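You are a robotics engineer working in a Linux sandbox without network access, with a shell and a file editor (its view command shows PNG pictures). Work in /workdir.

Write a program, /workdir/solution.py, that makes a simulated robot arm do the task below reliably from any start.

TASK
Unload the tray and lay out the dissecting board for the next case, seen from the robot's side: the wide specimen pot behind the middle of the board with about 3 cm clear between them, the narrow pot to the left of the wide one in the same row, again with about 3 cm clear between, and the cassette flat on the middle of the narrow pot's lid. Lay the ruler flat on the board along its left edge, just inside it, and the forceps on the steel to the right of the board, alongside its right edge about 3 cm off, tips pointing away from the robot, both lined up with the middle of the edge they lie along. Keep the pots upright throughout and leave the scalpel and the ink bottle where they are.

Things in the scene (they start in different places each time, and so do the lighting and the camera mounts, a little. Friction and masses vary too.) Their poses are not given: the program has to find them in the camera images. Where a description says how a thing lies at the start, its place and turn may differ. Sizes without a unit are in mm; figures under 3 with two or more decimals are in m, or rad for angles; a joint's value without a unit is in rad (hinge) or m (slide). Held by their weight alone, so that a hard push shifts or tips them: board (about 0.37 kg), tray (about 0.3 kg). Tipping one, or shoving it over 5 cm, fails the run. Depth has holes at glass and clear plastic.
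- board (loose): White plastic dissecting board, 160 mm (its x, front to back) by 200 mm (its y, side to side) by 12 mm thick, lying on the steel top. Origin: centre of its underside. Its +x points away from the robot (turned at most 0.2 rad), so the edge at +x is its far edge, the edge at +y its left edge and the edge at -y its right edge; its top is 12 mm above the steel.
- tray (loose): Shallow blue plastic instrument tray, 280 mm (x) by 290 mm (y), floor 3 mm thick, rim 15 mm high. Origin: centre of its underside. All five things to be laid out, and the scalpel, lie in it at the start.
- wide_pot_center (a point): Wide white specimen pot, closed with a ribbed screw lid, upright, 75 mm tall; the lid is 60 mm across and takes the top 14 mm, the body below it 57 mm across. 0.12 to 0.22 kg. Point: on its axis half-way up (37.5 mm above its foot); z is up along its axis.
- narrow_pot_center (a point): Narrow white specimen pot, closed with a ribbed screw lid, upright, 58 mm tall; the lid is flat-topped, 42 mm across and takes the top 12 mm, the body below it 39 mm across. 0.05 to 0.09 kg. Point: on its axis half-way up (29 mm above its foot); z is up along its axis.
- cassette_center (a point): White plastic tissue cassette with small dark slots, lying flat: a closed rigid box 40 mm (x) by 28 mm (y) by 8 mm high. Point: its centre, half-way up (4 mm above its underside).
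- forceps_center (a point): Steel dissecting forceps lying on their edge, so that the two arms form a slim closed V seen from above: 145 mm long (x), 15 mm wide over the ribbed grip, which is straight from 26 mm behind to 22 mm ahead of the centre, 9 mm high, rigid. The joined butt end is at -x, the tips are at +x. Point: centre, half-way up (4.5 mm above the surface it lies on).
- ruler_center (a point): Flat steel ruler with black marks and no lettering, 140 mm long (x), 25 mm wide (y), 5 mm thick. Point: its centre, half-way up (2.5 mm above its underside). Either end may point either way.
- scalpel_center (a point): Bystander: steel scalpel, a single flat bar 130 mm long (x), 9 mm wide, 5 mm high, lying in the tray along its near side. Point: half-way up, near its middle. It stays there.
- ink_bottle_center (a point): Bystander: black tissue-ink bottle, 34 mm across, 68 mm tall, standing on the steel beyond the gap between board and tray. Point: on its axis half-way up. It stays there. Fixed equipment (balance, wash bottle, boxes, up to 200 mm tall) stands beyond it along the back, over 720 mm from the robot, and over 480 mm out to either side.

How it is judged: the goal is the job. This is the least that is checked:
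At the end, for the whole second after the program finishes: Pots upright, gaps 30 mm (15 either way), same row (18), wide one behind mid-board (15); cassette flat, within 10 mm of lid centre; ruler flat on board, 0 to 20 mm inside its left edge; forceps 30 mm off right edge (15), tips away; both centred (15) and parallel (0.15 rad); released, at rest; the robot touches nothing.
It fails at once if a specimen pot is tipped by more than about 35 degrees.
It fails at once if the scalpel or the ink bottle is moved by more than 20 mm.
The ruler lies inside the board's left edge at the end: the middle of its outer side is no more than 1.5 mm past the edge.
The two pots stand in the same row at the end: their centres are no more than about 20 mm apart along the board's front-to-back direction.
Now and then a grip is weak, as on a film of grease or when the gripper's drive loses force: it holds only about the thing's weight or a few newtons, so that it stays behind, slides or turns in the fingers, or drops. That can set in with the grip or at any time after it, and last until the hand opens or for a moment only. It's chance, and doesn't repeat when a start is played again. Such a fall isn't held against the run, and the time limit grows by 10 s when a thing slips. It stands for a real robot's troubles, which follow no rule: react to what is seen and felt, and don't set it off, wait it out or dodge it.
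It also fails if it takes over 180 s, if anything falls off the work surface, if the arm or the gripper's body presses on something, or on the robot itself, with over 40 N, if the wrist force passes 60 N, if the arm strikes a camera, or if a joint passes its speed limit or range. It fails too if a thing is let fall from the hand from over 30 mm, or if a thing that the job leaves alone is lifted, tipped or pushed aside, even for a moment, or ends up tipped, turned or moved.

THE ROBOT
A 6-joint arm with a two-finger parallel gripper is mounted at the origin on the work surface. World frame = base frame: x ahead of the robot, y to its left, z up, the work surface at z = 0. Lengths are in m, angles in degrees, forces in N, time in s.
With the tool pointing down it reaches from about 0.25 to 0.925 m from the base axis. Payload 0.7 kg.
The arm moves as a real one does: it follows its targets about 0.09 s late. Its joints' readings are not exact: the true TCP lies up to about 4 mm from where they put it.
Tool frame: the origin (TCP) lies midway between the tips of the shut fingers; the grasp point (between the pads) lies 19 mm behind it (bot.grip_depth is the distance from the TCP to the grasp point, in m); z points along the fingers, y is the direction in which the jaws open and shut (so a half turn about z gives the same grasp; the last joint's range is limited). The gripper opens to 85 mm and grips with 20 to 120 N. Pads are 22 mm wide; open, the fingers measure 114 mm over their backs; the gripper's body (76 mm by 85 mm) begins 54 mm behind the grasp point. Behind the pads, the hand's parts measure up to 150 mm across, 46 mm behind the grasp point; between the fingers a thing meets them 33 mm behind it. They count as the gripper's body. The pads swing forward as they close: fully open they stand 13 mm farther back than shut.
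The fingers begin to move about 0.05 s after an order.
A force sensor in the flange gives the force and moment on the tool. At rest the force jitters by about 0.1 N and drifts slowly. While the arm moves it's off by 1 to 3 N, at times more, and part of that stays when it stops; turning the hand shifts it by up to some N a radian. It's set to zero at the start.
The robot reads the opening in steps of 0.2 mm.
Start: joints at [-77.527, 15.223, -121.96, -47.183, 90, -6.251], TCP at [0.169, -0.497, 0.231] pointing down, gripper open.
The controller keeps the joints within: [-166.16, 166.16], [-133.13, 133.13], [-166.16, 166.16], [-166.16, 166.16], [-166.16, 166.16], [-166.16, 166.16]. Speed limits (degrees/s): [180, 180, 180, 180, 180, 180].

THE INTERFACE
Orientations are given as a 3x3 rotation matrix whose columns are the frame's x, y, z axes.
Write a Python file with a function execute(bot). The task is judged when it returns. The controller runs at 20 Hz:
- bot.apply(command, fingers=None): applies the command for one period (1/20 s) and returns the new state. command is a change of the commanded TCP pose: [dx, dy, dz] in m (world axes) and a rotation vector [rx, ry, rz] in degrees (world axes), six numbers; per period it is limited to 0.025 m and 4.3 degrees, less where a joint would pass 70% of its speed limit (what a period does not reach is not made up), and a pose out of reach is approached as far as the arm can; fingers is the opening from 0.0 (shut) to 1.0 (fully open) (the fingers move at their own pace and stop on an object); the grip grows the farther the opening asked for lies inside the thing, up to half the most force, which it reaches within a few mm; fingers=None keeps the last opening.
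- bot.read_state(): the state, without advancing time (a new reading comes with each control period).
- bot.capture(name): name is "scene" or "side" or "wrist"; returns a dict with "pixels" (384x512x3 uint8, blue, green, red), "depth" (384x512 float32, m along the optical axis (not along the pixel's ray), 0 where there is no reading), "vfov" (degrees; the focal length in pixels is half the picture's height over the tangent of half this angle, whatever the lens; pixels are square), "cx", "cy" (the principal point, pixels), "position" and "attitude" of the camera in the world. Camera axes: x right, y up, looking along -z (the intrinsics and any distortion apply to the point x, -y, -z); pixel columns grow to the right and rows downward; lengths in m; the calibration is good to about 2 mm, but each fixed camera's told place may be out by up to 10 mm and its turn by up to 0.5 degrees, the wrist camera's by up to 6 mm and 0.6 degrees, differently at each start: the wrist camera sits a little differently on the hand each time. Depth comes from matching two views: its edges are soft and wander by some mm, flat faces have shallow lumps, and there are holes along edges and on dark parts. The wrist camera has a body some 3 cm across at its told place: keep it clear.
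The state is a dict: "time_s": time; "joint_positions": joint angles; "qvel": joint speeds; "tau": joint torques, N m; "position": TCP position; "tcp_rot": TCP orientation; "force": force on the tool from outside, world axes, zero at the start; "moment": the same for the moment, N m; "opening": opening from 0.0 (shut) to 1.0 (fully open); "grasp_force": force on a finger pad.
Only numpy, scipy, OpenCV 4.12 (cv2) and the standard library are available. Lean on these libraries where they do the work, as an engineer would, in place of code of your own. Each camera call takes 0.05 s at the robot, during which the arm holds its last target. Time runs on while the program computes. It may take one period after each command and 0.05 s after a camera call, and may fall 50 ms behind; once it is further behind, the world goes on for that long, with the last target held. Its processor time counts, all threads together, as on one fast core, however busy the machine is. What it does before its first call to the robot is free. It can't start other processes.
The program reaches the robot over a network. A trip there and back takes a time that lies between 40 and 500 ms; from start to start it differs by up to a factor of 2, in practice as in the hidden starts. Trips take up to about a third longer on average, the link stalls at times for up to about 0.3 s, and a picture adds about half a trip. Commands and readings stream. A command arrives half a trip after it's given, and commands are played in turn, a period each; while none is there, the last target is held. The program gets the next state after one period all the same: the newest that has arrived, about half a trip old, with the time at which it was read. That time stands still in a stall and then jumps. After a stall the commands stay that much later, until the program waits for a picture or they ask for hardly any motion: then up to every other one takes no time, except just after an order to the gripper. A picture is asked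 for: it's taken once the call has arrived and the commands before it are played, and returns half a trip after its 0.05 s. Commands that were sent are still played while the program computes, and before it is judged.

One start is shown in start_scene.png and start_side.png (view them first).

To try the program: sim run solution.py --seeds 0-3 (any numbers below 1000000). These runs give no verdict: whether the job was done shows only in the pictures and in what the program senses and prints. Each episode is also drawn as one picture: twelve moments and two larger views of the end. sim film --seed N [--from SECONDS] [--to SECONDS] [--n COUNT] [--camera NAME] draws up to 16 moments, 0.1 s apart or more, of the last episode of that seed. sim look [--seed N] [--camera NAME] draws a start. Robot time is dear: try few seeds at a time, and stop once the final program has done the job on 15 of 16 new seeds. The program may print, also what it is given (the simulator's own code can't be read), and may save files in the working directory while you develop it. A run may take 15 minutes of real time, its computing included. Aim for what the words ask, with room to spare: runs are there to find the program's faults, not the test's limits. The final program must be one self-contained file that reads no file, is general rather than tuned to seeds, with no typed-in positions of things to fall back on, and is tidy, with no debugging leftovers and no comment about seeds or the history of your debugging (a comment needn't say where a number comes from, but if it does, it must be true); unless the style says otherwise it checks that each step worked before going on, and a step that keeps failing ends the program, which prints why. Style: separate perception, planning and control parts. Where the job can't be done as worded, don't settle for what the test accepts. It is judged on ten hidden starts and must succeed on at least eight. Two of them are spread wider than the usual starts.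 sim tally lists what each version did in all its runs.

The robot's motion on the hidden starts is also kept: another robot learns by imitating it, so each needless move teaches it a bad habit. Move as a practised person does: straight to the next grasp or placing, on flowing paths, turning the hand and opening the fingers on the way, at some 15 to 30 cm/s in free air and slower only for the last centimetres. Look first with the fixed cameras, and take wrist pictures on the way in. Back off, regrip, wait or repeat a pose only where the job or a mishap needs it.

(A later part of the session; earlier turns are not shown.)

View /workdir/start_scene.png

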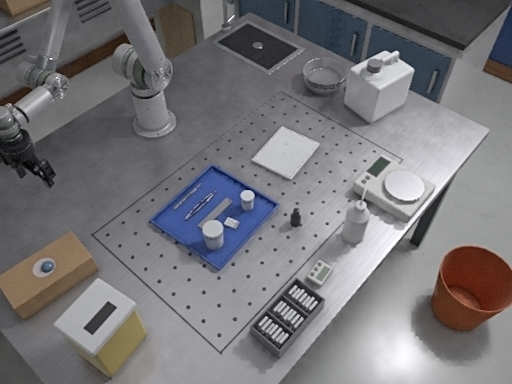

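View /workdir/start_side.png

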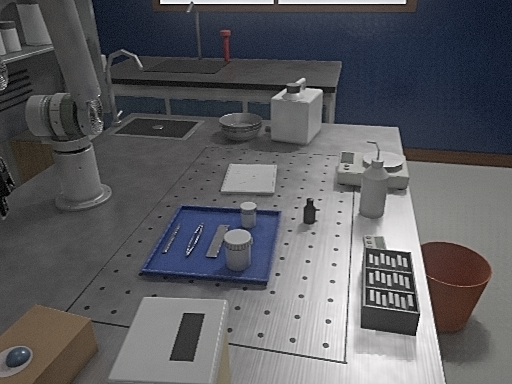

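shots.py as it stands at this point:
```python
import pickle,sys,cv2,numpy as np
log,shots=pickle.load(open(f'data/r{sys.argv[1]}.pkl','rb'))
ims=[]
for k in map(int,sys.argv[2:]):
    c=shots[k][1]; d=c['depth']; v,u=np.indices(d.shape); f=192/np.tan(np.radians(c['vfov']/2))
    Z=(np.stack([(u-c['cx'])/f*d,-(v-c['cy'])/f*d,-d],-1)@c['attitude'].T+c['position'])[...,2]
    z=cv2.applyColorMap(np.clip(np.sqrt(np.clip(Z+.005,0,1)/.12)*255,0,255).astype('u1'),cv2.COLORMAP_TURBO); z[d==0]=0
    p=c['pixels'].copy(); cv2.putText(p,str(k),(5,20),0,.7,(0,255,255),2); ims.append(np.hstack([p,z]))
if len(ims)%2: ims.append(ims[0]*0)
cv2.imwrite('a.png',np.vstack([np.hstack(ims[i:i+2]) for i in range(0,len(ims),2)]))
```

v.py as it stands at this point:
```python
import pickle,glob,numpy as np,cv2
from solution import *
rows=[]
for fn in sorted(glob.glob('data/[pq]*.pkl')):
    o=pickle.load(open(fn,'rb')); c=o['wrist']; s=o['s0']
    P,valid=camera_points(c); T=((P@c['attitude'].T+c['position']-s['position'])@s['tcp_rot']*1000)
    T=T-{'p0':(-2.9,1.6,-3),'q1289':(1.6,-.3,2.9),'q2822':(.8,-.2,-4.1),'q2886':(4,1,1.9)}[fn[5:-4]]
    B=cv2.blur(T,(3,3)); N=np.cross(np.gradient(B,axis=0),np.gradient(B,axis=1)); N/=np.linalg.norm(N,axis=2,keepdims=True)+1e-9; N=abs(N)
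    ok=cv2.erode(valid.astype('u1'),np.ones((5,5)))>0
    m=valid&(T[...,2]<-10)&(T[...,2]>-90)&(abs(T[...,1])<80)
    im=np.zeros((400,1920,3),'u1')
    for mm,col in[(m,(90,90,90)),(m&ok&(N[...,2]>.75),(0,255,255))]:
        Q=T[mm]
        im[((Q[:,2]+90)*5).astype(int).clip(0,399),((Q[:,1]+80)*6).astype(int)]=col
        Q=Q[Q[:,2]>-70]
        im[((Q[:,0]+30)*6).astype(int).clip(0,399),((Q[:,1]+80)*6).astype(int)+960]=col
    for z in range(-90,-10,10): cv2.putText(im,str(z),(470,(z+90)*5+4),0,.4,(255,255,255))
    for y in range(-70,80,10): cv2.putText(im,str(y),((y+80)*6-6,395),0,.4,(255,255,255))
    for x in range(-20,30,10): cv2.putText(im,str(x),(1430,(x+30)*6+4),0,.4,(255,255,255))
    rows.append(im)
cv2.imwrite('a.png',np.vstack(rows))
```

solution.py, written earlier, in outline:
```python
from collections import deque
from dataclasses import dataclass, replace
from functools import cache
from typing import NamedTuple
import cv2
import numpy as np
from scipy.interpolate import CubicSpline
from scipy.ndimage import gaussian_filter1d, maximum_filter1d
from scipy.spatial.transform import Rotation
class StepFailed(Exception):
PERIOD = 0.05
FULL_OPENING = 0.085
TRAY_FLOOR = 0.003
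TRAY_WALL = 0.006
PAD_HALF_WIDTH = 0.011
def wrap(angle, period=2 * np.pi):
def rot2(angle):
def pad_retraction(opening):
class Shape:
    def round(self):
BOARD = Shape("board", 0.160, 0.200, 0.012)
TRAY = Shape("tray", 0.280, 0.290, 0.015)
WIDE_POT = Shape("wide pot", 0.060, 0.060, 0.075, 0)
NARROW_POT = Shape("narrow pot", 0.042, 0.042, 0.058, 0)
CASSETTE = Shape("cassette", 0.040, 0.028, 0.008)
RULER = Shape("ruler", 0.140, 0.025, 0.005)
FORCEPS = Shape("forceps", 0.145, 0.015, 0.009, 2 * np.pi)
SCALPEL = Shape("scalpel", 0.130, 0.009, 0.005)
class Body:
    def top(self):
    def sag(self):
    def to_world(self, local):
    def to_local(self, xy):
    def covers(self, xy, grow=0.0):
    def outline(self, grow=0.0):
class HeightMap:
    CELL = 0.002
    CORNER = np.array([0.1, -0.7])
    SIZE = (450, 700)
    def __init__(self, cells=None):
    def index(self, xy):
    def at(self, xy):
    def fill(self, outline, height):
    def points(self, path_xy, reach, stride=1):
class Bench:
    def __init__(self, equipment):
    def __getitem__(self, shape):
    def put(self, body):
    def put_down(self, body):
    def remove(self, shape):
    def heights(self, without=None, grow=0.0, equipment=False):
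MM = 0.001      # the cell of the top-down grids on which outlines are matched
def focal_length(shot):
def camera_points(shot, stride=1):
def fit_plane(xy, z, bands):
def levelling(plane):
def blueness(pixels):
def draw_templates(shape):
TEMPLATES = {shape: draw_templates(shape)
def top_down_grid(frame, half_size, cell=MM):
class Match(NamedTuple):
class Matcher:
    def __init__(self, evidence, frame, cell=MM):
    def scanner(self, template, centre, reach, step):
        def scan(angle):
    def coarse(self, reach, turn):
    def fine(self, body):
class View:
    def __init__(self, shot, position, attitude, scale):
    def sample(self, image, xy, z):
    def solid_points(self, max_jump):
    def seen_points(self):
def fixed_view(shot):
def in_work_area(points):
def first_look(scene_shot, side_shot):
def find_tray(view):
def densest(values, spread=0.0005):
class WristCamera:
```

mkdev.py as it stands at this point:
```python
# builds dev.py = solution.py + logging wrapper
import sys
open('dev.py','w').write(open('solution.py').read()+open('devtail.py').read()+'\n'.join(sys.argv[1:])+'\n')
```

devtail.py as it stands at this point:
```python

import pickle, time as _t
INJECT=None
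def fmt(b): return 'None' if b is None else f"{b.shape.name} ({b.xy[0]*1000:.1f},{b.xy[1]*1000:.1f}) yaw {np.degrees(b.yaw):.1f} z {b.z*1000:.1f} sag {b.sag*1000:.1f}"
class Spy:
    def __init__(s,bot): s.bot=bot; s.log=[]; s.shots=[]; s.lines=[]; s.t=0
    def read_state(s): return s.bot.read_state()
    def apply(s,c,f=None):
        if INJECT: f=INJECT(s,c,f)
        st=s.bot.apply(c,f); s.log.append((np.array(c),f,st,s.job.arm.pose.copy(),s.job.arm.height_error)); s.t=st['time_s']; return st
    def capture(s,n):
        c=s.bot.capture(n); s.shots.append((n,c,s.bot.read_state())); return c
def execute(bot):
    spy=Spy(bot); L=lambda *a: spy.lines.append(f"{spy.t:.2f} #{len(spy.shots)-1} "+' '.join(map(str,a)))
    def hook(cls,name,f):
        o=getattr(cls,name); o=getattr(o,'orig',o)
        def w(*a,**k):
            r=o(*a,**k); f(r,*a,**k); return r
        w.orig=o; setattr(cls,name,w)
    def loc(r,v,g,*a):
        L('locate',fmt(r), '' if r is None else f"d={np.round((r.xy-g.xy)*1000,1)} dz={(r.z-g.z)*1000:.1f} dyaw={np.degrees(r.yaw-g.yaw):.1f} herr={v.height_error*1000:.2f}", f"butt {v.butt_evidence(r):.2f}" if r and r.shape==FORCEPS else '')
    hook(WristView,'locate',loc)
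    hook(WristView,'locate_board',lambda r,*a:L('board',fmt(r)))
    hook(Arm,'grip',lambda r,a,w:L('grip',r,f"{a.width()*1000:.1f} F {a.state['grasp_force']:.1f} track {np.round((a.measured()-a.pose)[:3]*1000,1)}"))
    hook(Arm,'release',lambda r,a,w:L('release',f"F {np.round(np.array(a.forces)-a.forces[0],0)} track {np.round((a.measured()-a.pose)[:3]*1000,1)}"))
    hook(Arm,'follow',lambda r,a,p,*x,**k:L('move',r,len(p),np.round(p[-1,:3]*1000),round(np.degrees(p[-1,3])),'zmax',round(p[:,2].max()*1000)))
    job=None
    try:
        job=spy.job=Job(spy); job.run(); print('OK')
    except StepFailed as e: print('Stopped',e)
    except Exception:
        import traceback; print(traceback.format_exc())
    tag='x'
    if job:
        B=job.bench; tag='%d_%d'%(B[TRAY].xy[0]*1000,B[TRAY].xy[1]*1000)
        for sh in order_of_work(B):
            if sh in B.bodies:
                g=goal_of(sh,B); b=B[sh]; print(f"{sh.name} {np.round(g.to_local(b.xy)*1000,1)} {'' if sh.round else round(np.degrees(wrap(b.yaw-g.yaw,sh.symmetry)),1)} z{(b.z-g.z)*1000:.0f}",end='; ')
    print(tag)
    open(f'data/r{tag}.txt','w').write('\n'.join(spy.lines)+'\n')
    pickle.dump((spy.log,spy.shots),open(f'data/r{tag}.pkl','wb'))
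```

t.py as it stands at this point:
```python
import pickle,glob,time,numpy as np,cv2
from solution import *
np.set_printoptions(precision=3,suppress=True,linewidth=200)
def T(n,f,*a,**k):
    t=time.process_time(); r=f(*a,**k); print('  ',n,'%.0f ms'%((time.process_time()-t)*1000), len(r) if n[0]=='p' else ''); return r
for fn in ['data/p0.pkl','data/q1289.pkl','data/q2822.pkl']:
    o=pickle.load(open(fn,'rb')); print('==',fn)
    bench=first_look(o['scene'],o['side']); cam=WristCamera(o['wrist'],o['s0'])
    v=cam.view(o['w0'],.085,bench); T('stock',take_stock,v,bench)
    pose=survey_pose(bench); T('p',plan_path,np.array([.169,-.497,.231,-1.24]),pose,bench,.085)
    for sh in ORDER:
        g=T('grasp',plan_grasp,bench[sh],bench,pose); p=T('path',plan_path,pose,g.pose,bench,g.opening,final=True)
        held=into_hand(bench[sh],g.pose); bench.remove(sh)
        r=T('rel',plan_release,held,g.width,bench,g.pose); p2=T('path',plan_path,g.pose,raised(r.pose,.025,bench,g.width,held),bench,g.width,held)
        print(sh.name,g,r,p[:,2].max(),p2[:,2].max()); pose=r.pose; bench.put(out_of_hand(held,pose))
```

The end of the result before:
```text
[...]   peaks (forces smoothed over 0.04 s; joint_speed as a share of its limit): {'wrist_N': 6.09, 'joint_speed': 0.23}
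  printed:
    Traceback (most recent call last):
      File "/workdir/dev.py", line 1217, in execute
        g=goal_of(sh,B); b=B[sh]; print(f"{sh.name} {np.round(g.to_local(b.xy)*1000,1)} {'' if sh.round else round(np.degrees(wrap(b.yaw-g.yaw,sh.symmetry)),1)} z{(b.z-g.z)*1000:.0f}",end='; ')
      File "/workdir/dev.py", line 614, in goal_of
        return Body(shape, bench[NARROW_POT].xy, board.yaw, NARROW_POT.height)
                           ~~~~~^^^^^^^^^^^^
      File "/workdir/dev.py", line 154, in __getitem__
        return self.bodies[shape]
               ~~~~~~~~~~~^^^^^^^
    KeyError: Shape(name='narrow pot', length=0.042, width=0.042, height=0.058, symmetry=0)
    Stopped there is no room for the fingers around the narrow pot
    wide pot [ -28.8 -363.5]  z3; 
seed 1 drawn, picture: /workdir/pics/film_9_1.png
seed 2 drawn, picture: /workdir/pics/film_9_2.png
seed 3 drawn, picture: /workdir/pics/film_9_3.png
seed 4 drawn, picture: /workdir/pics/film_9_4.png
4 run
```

```bash
cd /workdir; wc -l solution.py; sed -n '/#11/,$p' data/r381_291.txt; python3 - <<'E'
import pickle,numpy as np
np.set_printoptions(precision=1,suppress=True,linewidth=200)
log,shots=pickle.load(open('data/r381_291.pkl','rb'))
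for c,f,s,p,h in log:
    t=s['time_s']
    if 31.8<t<33.6 or 43.6<t<45.4: print('%.2f'%t,p[:3]*1000,s['position']*1000,'%.1f %.1f F%.1f'%(f*85,s['opening']*85,s['grasp_force']),s['force'])
E
python3 shots.py 381_291 12 13 16 17 18 19
```

View /workdir/a.png

View /workdir/pics/film_9_4.png

```text
1179 solution.py
29.88 #11 locate ruler (322.0,295.2) yaw 77.0 z 3.0 sag 0.0 d=[-1.   0.2] dz=0.0 dyaw=0.0 herr=0.59 
31.06 #11 move done 21 [322. 295.   4.] 77 zmax 53
31.41 #11 grip True 22.3 F 58.8 track [ 0.5 -0.   0. ]
33.51 #11 move dropped 54 [ 360. -204.   38.] 3 zmax 41
34.56 #11 move done 22 [349. -76. 150.] 20 zmax 150
34.56 #12 locate ruler (347.9,-3.0) yaw 31.5 z 0.0 sag 0.0 d=[-1.3 73.3] dz=-3.0 dyaw=9.8 herr=0.63 
35.78 #12 move done 22 [348.  -3.  51.] 31 zmax 150
35.78 #13 locate ruler (347.9,-3.0) yaw 31.5 z 0.0 sag 0.0 d=[-0. -0.] dz=0.0 dyaw=0.0 herr=1.24 
36.96 #13 move done 21 [348.  -3.   1.] 31 zmax 50
37.31 #13 grip True 22.1 F 58.8 track [0.3 0.2 0. ]
38.91 #13 move done 33 [ 360. -204.   38.] 3 zmax 38
38.91 #14 locate ruler (360.2,-203.5) yaw 3.0 z 36.5 sag 0.0 d=[0.5 0. ] dz=0.1 dyaw=0.0 herr=0.77 
38.91 #14 board board (362.2,-286.8) yaw 2.9 z 0.0 sag 0.0
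39.88 #14 move done 17 [ 358. -205.   13.] 3 zmax 39
40.08 #14 release F [ 0. -0.  0. -0. -1. -1.  4.  2.  0.  1.] track [ 0.2 -0.4 -0.6]
40.08 #15 locate ruler (357.6,-205.4) yaw 2.9 z 12.0 sag 0.0 d=[-0.5 -0. ] dz=-0.0 dyaw=0.0 herr=0.82 
42.89 #15 move done 54 [383. 288.  54.] 91 zmax 54
42.89 #16 locate forceps (382.3,287.4) yaw 91.4 z 2.2 sag 0.0 d=[-0.9 -0.7] dz=-0.8 dyaw=0.0 herr=0.38 butt 0.80
44.11 #16 move done 22 [382. 287.   4.] 91 zmax 55
44.46 #16 grip True 12.7 F 61.2 track [ 0.2 -0.3  0. ]
45.31 #16 move dropped 74 [ 369. -424.   33.] 3 zmax 49
46.31 #16 move done 21 [381. 249. 150.] 85 zmax 150
46.31 #17 locate forceps (381.8,287.4) yaw 91.5 z 1.3 sag 0.0 d=[ 0.5 38.7] dz=-1.7 dyaw=4.7 herr=0.40 butt 0.74
47.52 #17 move done 22 [382. 287.  54.] 91 zmax 150
47.52 #18 locate forceps (381.9,288.3) yaw 91.5 z 2.2 sag 0.0 d=[0.1 0.8] dz=-0.8 dyaw=0.0 herr=0.36 butt 0.82
48.69 #18 move done 21 [382. 288.   4.] 91 zmax 54
49.04 #18 grip True 12.7 F 61.4 track [ 0.  -0.2  0. ]
52.69 #18 move done 74 [ 369. -424.   33.] 3 zmax 49
52.69 #19 locate forceps (368.7,-422.5) yaw 2.9 z 31.4 sag 0.0 d=[-0.2  0.4] dz=-0.5 dyaw=0.0 herr=0.14 butt 0.00
52.69 #19 board board (361.3,-287.8) yaw 2.1 z 0.0 sag 0.0
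31.86 [322.2 292.5  26.5] [322.5 295.1  13.3] 14.8 22.3 F58.8 [-1.9 -1.6 -3.7]
31.91 [322.5 288.9  31.4] [323.1 295.6  18.9] 14.8 22.3 F58.8 [-1.7 -0.6 -4.4]
31.96 [322.9 283.3  35.4] [322.9 295.1  24.6] 14.8 22.3 F58.8 [-1.9 -1.3 -2.2]
32.01 [323.5 275.7  38.3] [322.9 292.8  30. ] 14.8 22.3 F58.8 [-3.1 -0.1 -1.7]
32.06 [324.2 266.1  39.9] [323.2 288.   34.7] 14.8 22.3 F58.8 [-2.9 -0.4 -1.2]
32.11 [325.1 254.8  40.6] [323.1 280.2  37.7] 14.8 22.3 F58.8 [-1.8 -2.2 -0. ]
32.16 [326.  242.2  40.7] [323.6 270.6  39.6] 14.8 22.3 F58.8 [-3.  -0.7 -0.6]
32.21 [327.  229.   40.7] [324.8 259.7  41. ] 14.8 22.3 F58.8 [-4.  -0.8 -0.4]
32.26 [328.1 215.6  40.7] [326.5 247.7  42.6] 14.8 22.3 F58.8 [-0.4 -0.4 -1.6]
32.31 [329.1 202.3  40.7] [328.  234.8  43.2] 14.8 22.3 F58.8 [-1.5 -1.8 -0.5]
32.35 [330.1 188.9  40.7] [329.  223.6  43.2] 14.8 22.3 F58.8 [-2.4 -1.7 -1.2]
32.41 [331.1 175.6  40.7] [330.3 207.7  43.1] 14.8 22.3 F58.8 [-3.1 -2.5 -0.7]
32.46 [332.1 162.2  40.7] [331.4 194.2  42.9] 14.8 22.3 F58.8 [-3.2 -1.6 -0.4]
32.51 [333.1 148.9  40.7] [332.5 180.7  42.8] 14.8 22.3 F58.8 [-3.3 -2.7 -1.9]
32.56 [334.2 135.5  40.7] [333.6 167.3  42.7] 14.8 22.3 F58.8 [-2.1 -2.3 -1.6]
32.61 [335.2 122.2  40.7] [334.7 153.8  42.6] 14.8 22.3 F58.8 [-2.4 -3.  -2.2]
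32.66 [336.2 108.8  40.7] [335.8 140.4  42.5] 14.8 22.3 F58.8 [-1.1 -1.1 -0.6]
32.71 [337.2  95.5  40.7] [336.9 126.9  42.4] 14.8 22.3 F58.8 [-0.3  0.3  0.1]
32.76 [338.2  82.1  40.7] [338.  113.5  42.3] 14.8 22.3 F58.8 [-3.3 -0.1 -1.1]
32.81 [339.3  68.8  40.7] [339.  100.   42.2] 14.8 22.3 F58.8 [-3.5  1.   0.6]
32.85 [340.3  55.4  40.7] [339.9  88.8  42.1] 14.8 22.3 F58.8 [-3.   0.5 -0.9]
32.91 [341.3  42.1  40.7] [341.1  73.2  42. ] 14.8 22.3 F58.8 [-3.3 -1.5 -0.9]
32.95 [342.3  28.7  40.7] [342.  62.  42.] 14.8 22.3 F58.8 [-2.7 -3.  -1. ]
33.01 [343.3  15.4  40.7] [343.2  46.3  41.9] 14.8 23.5 F32.0 [-4.5 -1.9 -0.2]
33.06 [344.4   2.   40.7] [344.2  32.8  41.8] 14.8 24.7 F4.9 [-1.8 -1.5  0.2]
33.11 [345.4 -11.3  40.7] [345.2  19.4  41.8] 14.8 24.7 F0.7 [-3.6 -0.6 -0.3]
33.16 [346.4 -24.7  40.7] [345.6   6.1  41.7] 14.8 17.4 F0.0 [-3.2 -1.9 -1.6]
33.21 [347.4 -38.   40.7] [344.7  -6.9  40.9] 14.8 14.8 F0.0 [-4.4  0.8 -2.1]
33.26 [348.4 -51.3  40.7] [344.6 -20.   40.3] 14.8 14.8 F0.0 [-0.8 -0.7 -0.6]
33.31 [349.3 -62.8  40.7] [345.5 -33.2  40.1] 14.8 14.8 F0.0 [-2.6 -2.2  0.8]
33.36 [350.  -72.3  40.7] [346.6 -46.2  40. ] 14.8 14.8 F0.0 [-2.  -3.3  0.5]
33.41 [350.6 -80.   40.7] [347.6 -58.   40.1] 14.8 14.8 F0.0 [-1.1 -2.2 -1.1]
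33.46 [351.1 -85.7  40.7] [348.5 -68.1  40.3] 14.8 14.8 F0.0 [-1.2 -1.5 -0.8]
33.51 [351.3 -89.5  40.7] [349.2 -76.3  40.4] 14.8 14.8 F0.0 [-3.6 -1.   1.6]
33.56 [351.5 -91.4  40.7] [349.8 -82.5  40.5] 14.8 14.8 F0.0 [-1.8 -1.9  1.3]
43.61 [382.3 287.4  25.3] [384.5 288.2  37.9] 30.0 30.1 F0.0 [-0.8 -2.5 -0.6]
43.66 [382.3 287.4  20.9] [384.1 288.   32.3] 30.0 30.1 F0.0 [-1.6 -3.1  0.1]
43.71 [382.3 287.4  17. ] [383.8 287.8  27.2] 30.0 30.1 F0.0 [-3.4 -2.5 -0. ]
43.76 [382.3 287.4  13.6] [383.4 287.6  22.5] 30.0 30.1 F0.0 [-2.7 -1.6  0.6]
43.81 [382.3 287.4  10.7] [383.  287.4  18.1] 30.0 30.1 F0.0 [-3.2 -2.2 -0.7]
43.86 [382.3 287.4   8.4] [382.5 287.1  14.2] 30.0 30.1 F0.0 [-2.5 -2.  -0.3]
43.91 [382.3 287.4   6.7] [382.1 286.9  11. ] 30.0 30.1 F0.0 [-2.8 -1.4 -0.8]
43.95 [382.3 287.4   5.5] [381.8 286.7   8.7] 30.0 30.1 F0.0 [-2.8 -3.  -0.9]
44.01 [382.3 287.4   4.7] [381.5 286.5   6.4] 30.0 30.1 F0.0 [-2.4 -1.9 -0.5]
44.06 [382.3 287.4   4.3] [381.3 286.4   5. ] 30.0 30.1 F0.0 [-2.8 -1.7 -0.4]
44.11 [382.3 287.4   4.2] [381.2 286.3   4.2] 30.0 30.1 F0.0 [-2.1 -1.7 -0.8]
44.16 [382.3 287.4   4.2] [381.2 286.3   3.8] 5.0 30.1 F0.0 [-2.5 -1.6 -0.5]
44.21 [382.3 287.4   4.2] [381.4 286.4   3.7] 5.0 30.1 F0.0 [-2.7 -1.8 -0.6]
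44.26 [382.3 287.4   4.2] [381.7 286.7   3.8] 5.0 27.5 F0.0 [-2.3 -1.8 -0.3]
44.31 [382.3 287.4   4.2] [382.  286.8   3.9] 5.0 20.4 F0.0 [-1.9 -1.9 -0.5]
44.36 [382.3 287.4   4.2] [382.2 286.9   4.1] 5.0 13.4 F41.6 [-3.7 -3.3  8.5]
44.41 [382.3 287.4   4.2] [382.5 287.1   4.2] 5.0 12.7 F61.2 [-2.7 -2.2  0.2]
44.46 [382.3 287.4   4.2] [382.5 287.1   4.2] 5.0 12.7 F61.2 [-2.9 -2.6  0. ]
44.51 [382.3 287.4   3.8] [382.5 287.1   4.2] 5.2 12.7 F61.2 [-2.8 -2.6  0.1]
44.56 [382.3 287.4   3.9] [382.6 287.1   4.2] 5.2 12.7 F61.1 [-3.  -2.4 -0.6]
44.61 [382.3 287.4   4.4] [382.6 287.2   4.2] 5.2 14.3 F15.9 [-3.1 -2.4 -0.8]
44.66 [382.3 287.4   5.8] [382.6 287.2   4.2] 5.2 14.8 F2.4 [-2.8 -2.4 -0.8]
44.71 [382.3 287.4   8.2] [382.5 287.1   4.2] 5.2 14.8 F2.4 [-2.2 -2.6  0.1]
44.76 [382.3 287.4  11.9] [381.9 286.8   3.9] 5.2 14.8 F2.1 [-2.  -2.1 -1.2]
44.81 [382.3 287.3  16.6] [381.5 286.5   5.1] 5.2 14.8 F2.0 [-1.3 -1.8 -2.1]
44.86 [382.3 286.6  22.1] [381.9 286.7   8.4] 5.2 14.8 F1.6 [-2.2 -2.4 -1.8]
44.91 [382.3 284.7  28. ] [382.6 287.2  13.5] 5.2 14.6 F0.0 [-2.4 -1.8 -0.6]
44.96 [382.2 281.1  33.9] [383.5 287.7  19.8] 5.2 7.3 F0.0 [-2.5 -2.7 -1.7]
45.01 [382.1 275.6  39.2] [383.5 287.5  26.3] 5.2 5.2 F0.0 [-2.3 -1.4 -0.5]
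45.06 [382.  268.1  43.4] [383.1 285.3  32.6] 5.2 5.2 F0.0 [-1.8 -0.9 -1.9]
45.11 [381.8 259.9  45.9] [382.9 280.8  38.3] 5.2 5.2 F0.0 [-1.6 -1.3 -2.5]
45.16 [381.7 252.1  47.2] [382.9 274.2  43. ] 5.2 5.2 F0.0 [-0.9  0.4 -1.2]
45.20 [381.5 245.5  48. ] [382.2 267.   45.3] 5.2 5.2 F0.0 [-1.4 -2.2  0.1]
45.26 [381.4 240.1  48.3] [381.4 256.6  47. ] 5.2 5.2 F0.0 [-1.4 -2.1 -0.3]
45.31 [381.4 236.6  48.5] [381.3 248.7  47.8] 5.2 5.2 F0.0 [-1.7 -3.   1.3]
45.36 [381.3 234.8  48.6] [381.2 242.3  48. ] 5.2 5.2 F0.0 [-1.  -1.5 -0.2]
```

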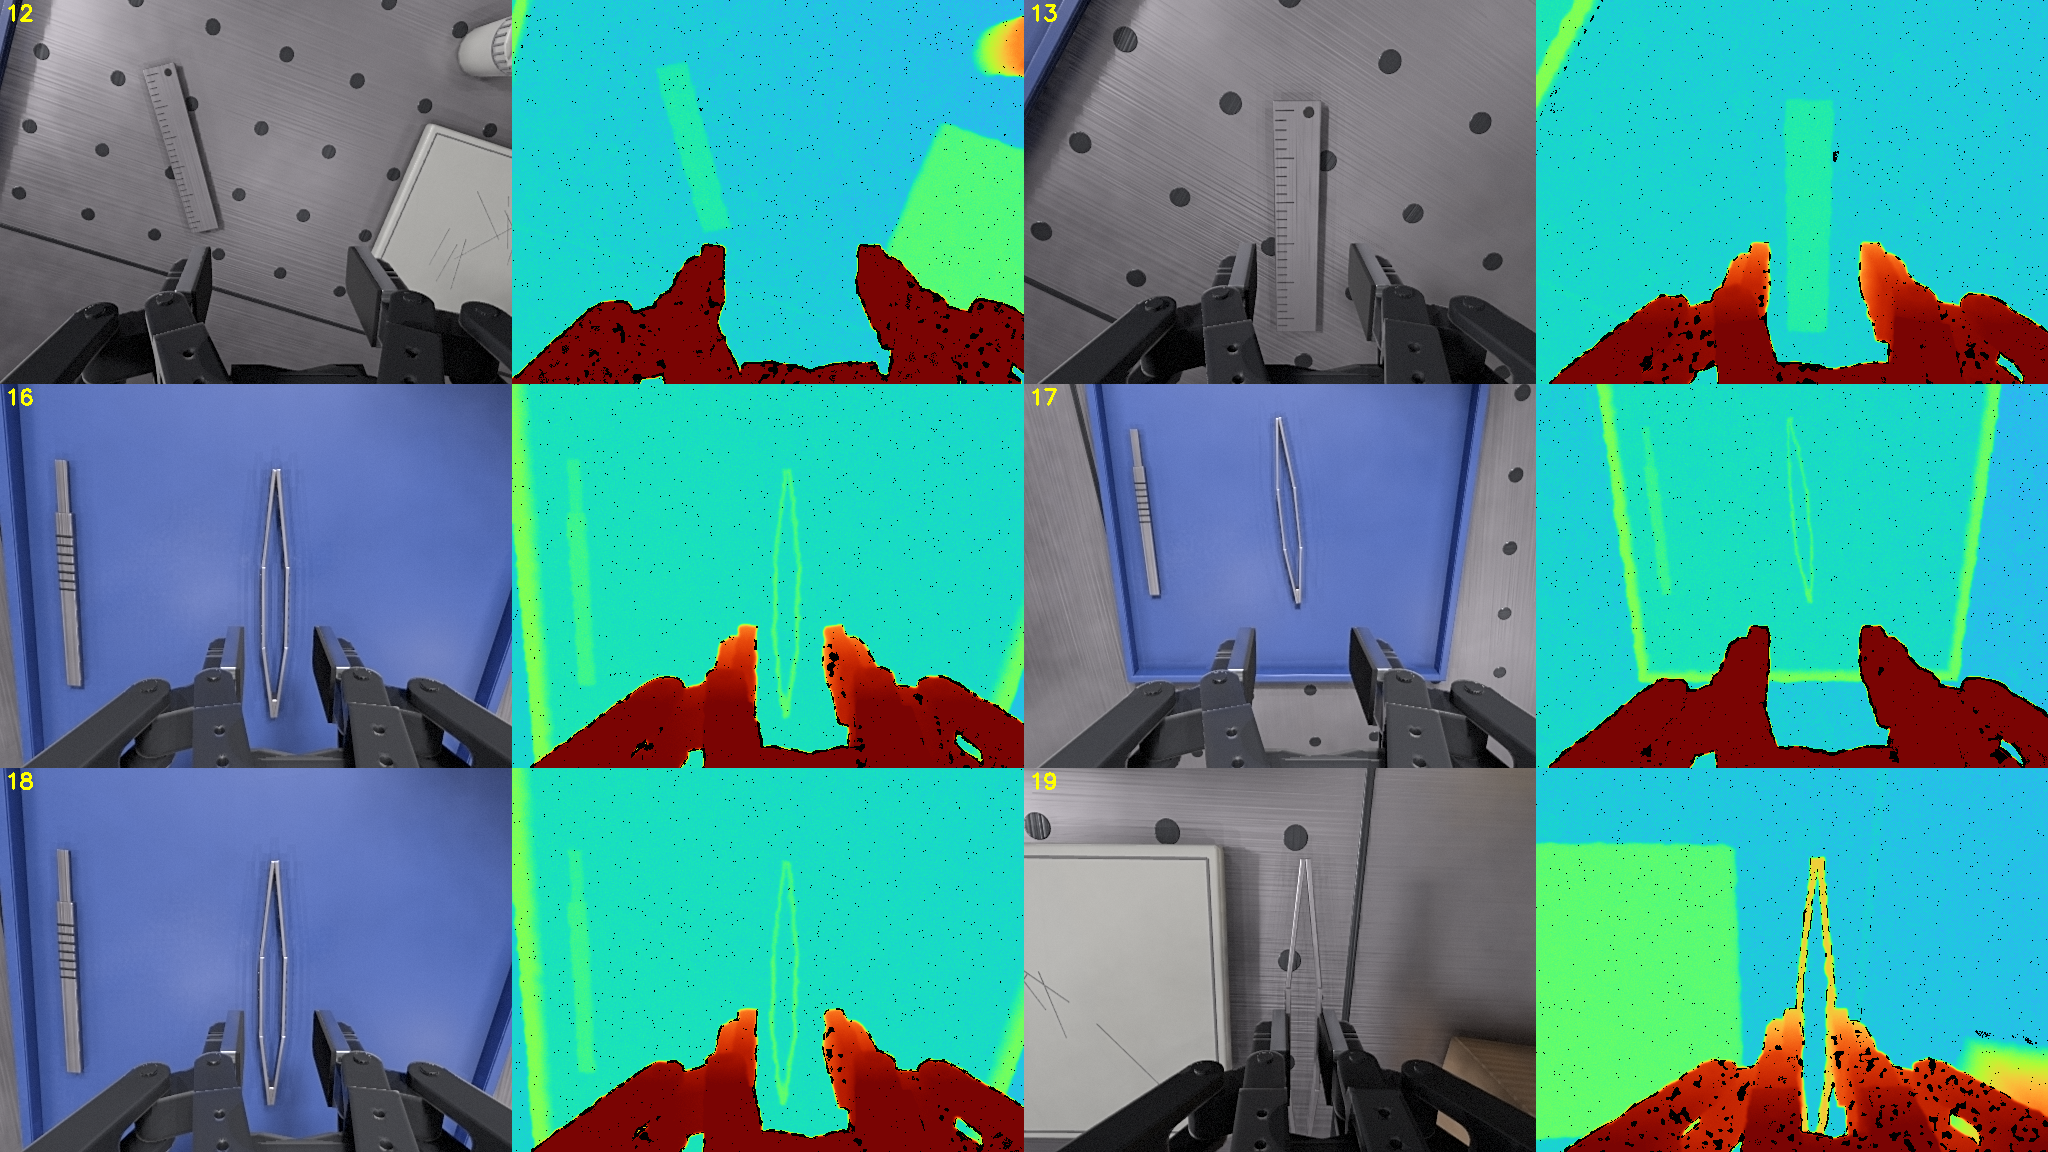

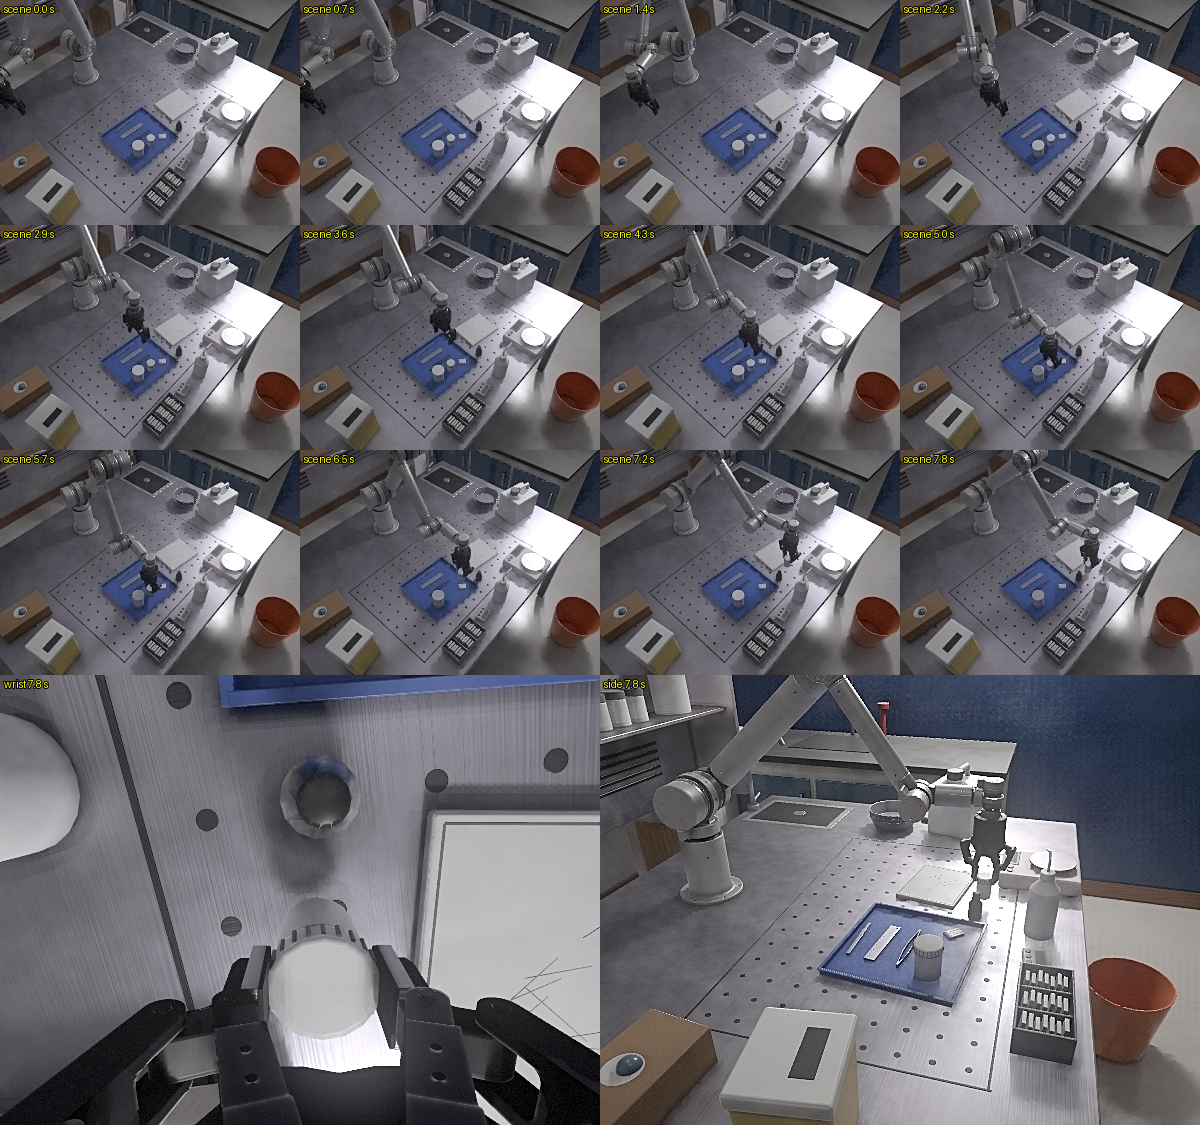

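```bash
cd /workdir; python3 - <<'E'
s=open('devtail.py').read()
s=s.replace("if sh in B.bodies:","if sh in B.bodies and NARROW_POT in B.bodies:")
open('devtail.py','w').write(s)
E
cat > v.py <<'E'
import pickle,numpy as np,cv2
from solution import *
import solution
def pic(pts,c,col,im):
    ij=((c+.2-pts[:,:2])*2000).astype(int); m=(ij>=0).all(1)&(ij<800).all(1); im[ij[m,0],ij[m,1]]=col
out=[]
log,shots=pickle.load(open('data/r381_291.pkl','rb')); o=pickle.load(open('data/q1289.pkl','rb'))
for sc,sd,w0,s0,w,c,bd,sh in[(shots[1][1],shots[2][1],shots[0][1],shots[0][2],shots[19][1],np.array([.368,-.424]),Body(BOARD,np.array([.3613,-.2878]),.04),FORCEPS),(o['scene'],o['side'],o['wrist'],o['s0'],o['w3'],np.array([.72,.2]),Body(BOARD,np.array([.5708,.1868]),-.16),NARROW_POT)]:
    b=first_look(sc,sd); b.put(bd); im=np.zeros((800,800,3),'u1'); pic(b.equipment.points(c[None],.2),c,(120,120,120),im); im=cv2.dilate(im,np.ones((3,3)))
    for s,col in[(sc,(0,0,255)),(sd,(0,255,0))]:
        p=fixed_view(s).solid_points(.025); i2=im*0; pic(p[(p[:,2]>.032)&(p[:,2]<.215)],c,col,i2); i2=cv2.dilate(i2,np.ones((2,2))); im[i2.any(2)]=col
        print(np.percentile(p[(p[:,2]>.032)&(np.linalg.norm(p[:,:2]-c,axis=1)<.12),2],[50,90,99]))
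    v=WristCamera(w0,s0).view(w,.015,b); p=v.solid_points(.006); pic(p[p[:,2]>.008],c,(255,255,0),im)
    for B in(bd,goal_of(sh,b),goal_of(WIDE_POT,b)): cv2.polylines(im,[((c+.2-B.outline())*2000).astype('i4')[:,::-1].copy()],True,(255,255,255))
    out.append(im)
cv2.imwrite('a.png',np.hstack(out))
E
python3 v.py; grep -c . solution.py; grep -n "^def \|^class " solution.py | wc -l
```

View /workdir/a.png

```text
[0.07062678 0.07564487 0.07795268]
[0.07271755 0.07520381 0.07668256]
[0.04830102 0.05686709 0.06696888]
[0.04655497 0.05344795 0.06646388]
970
54
```

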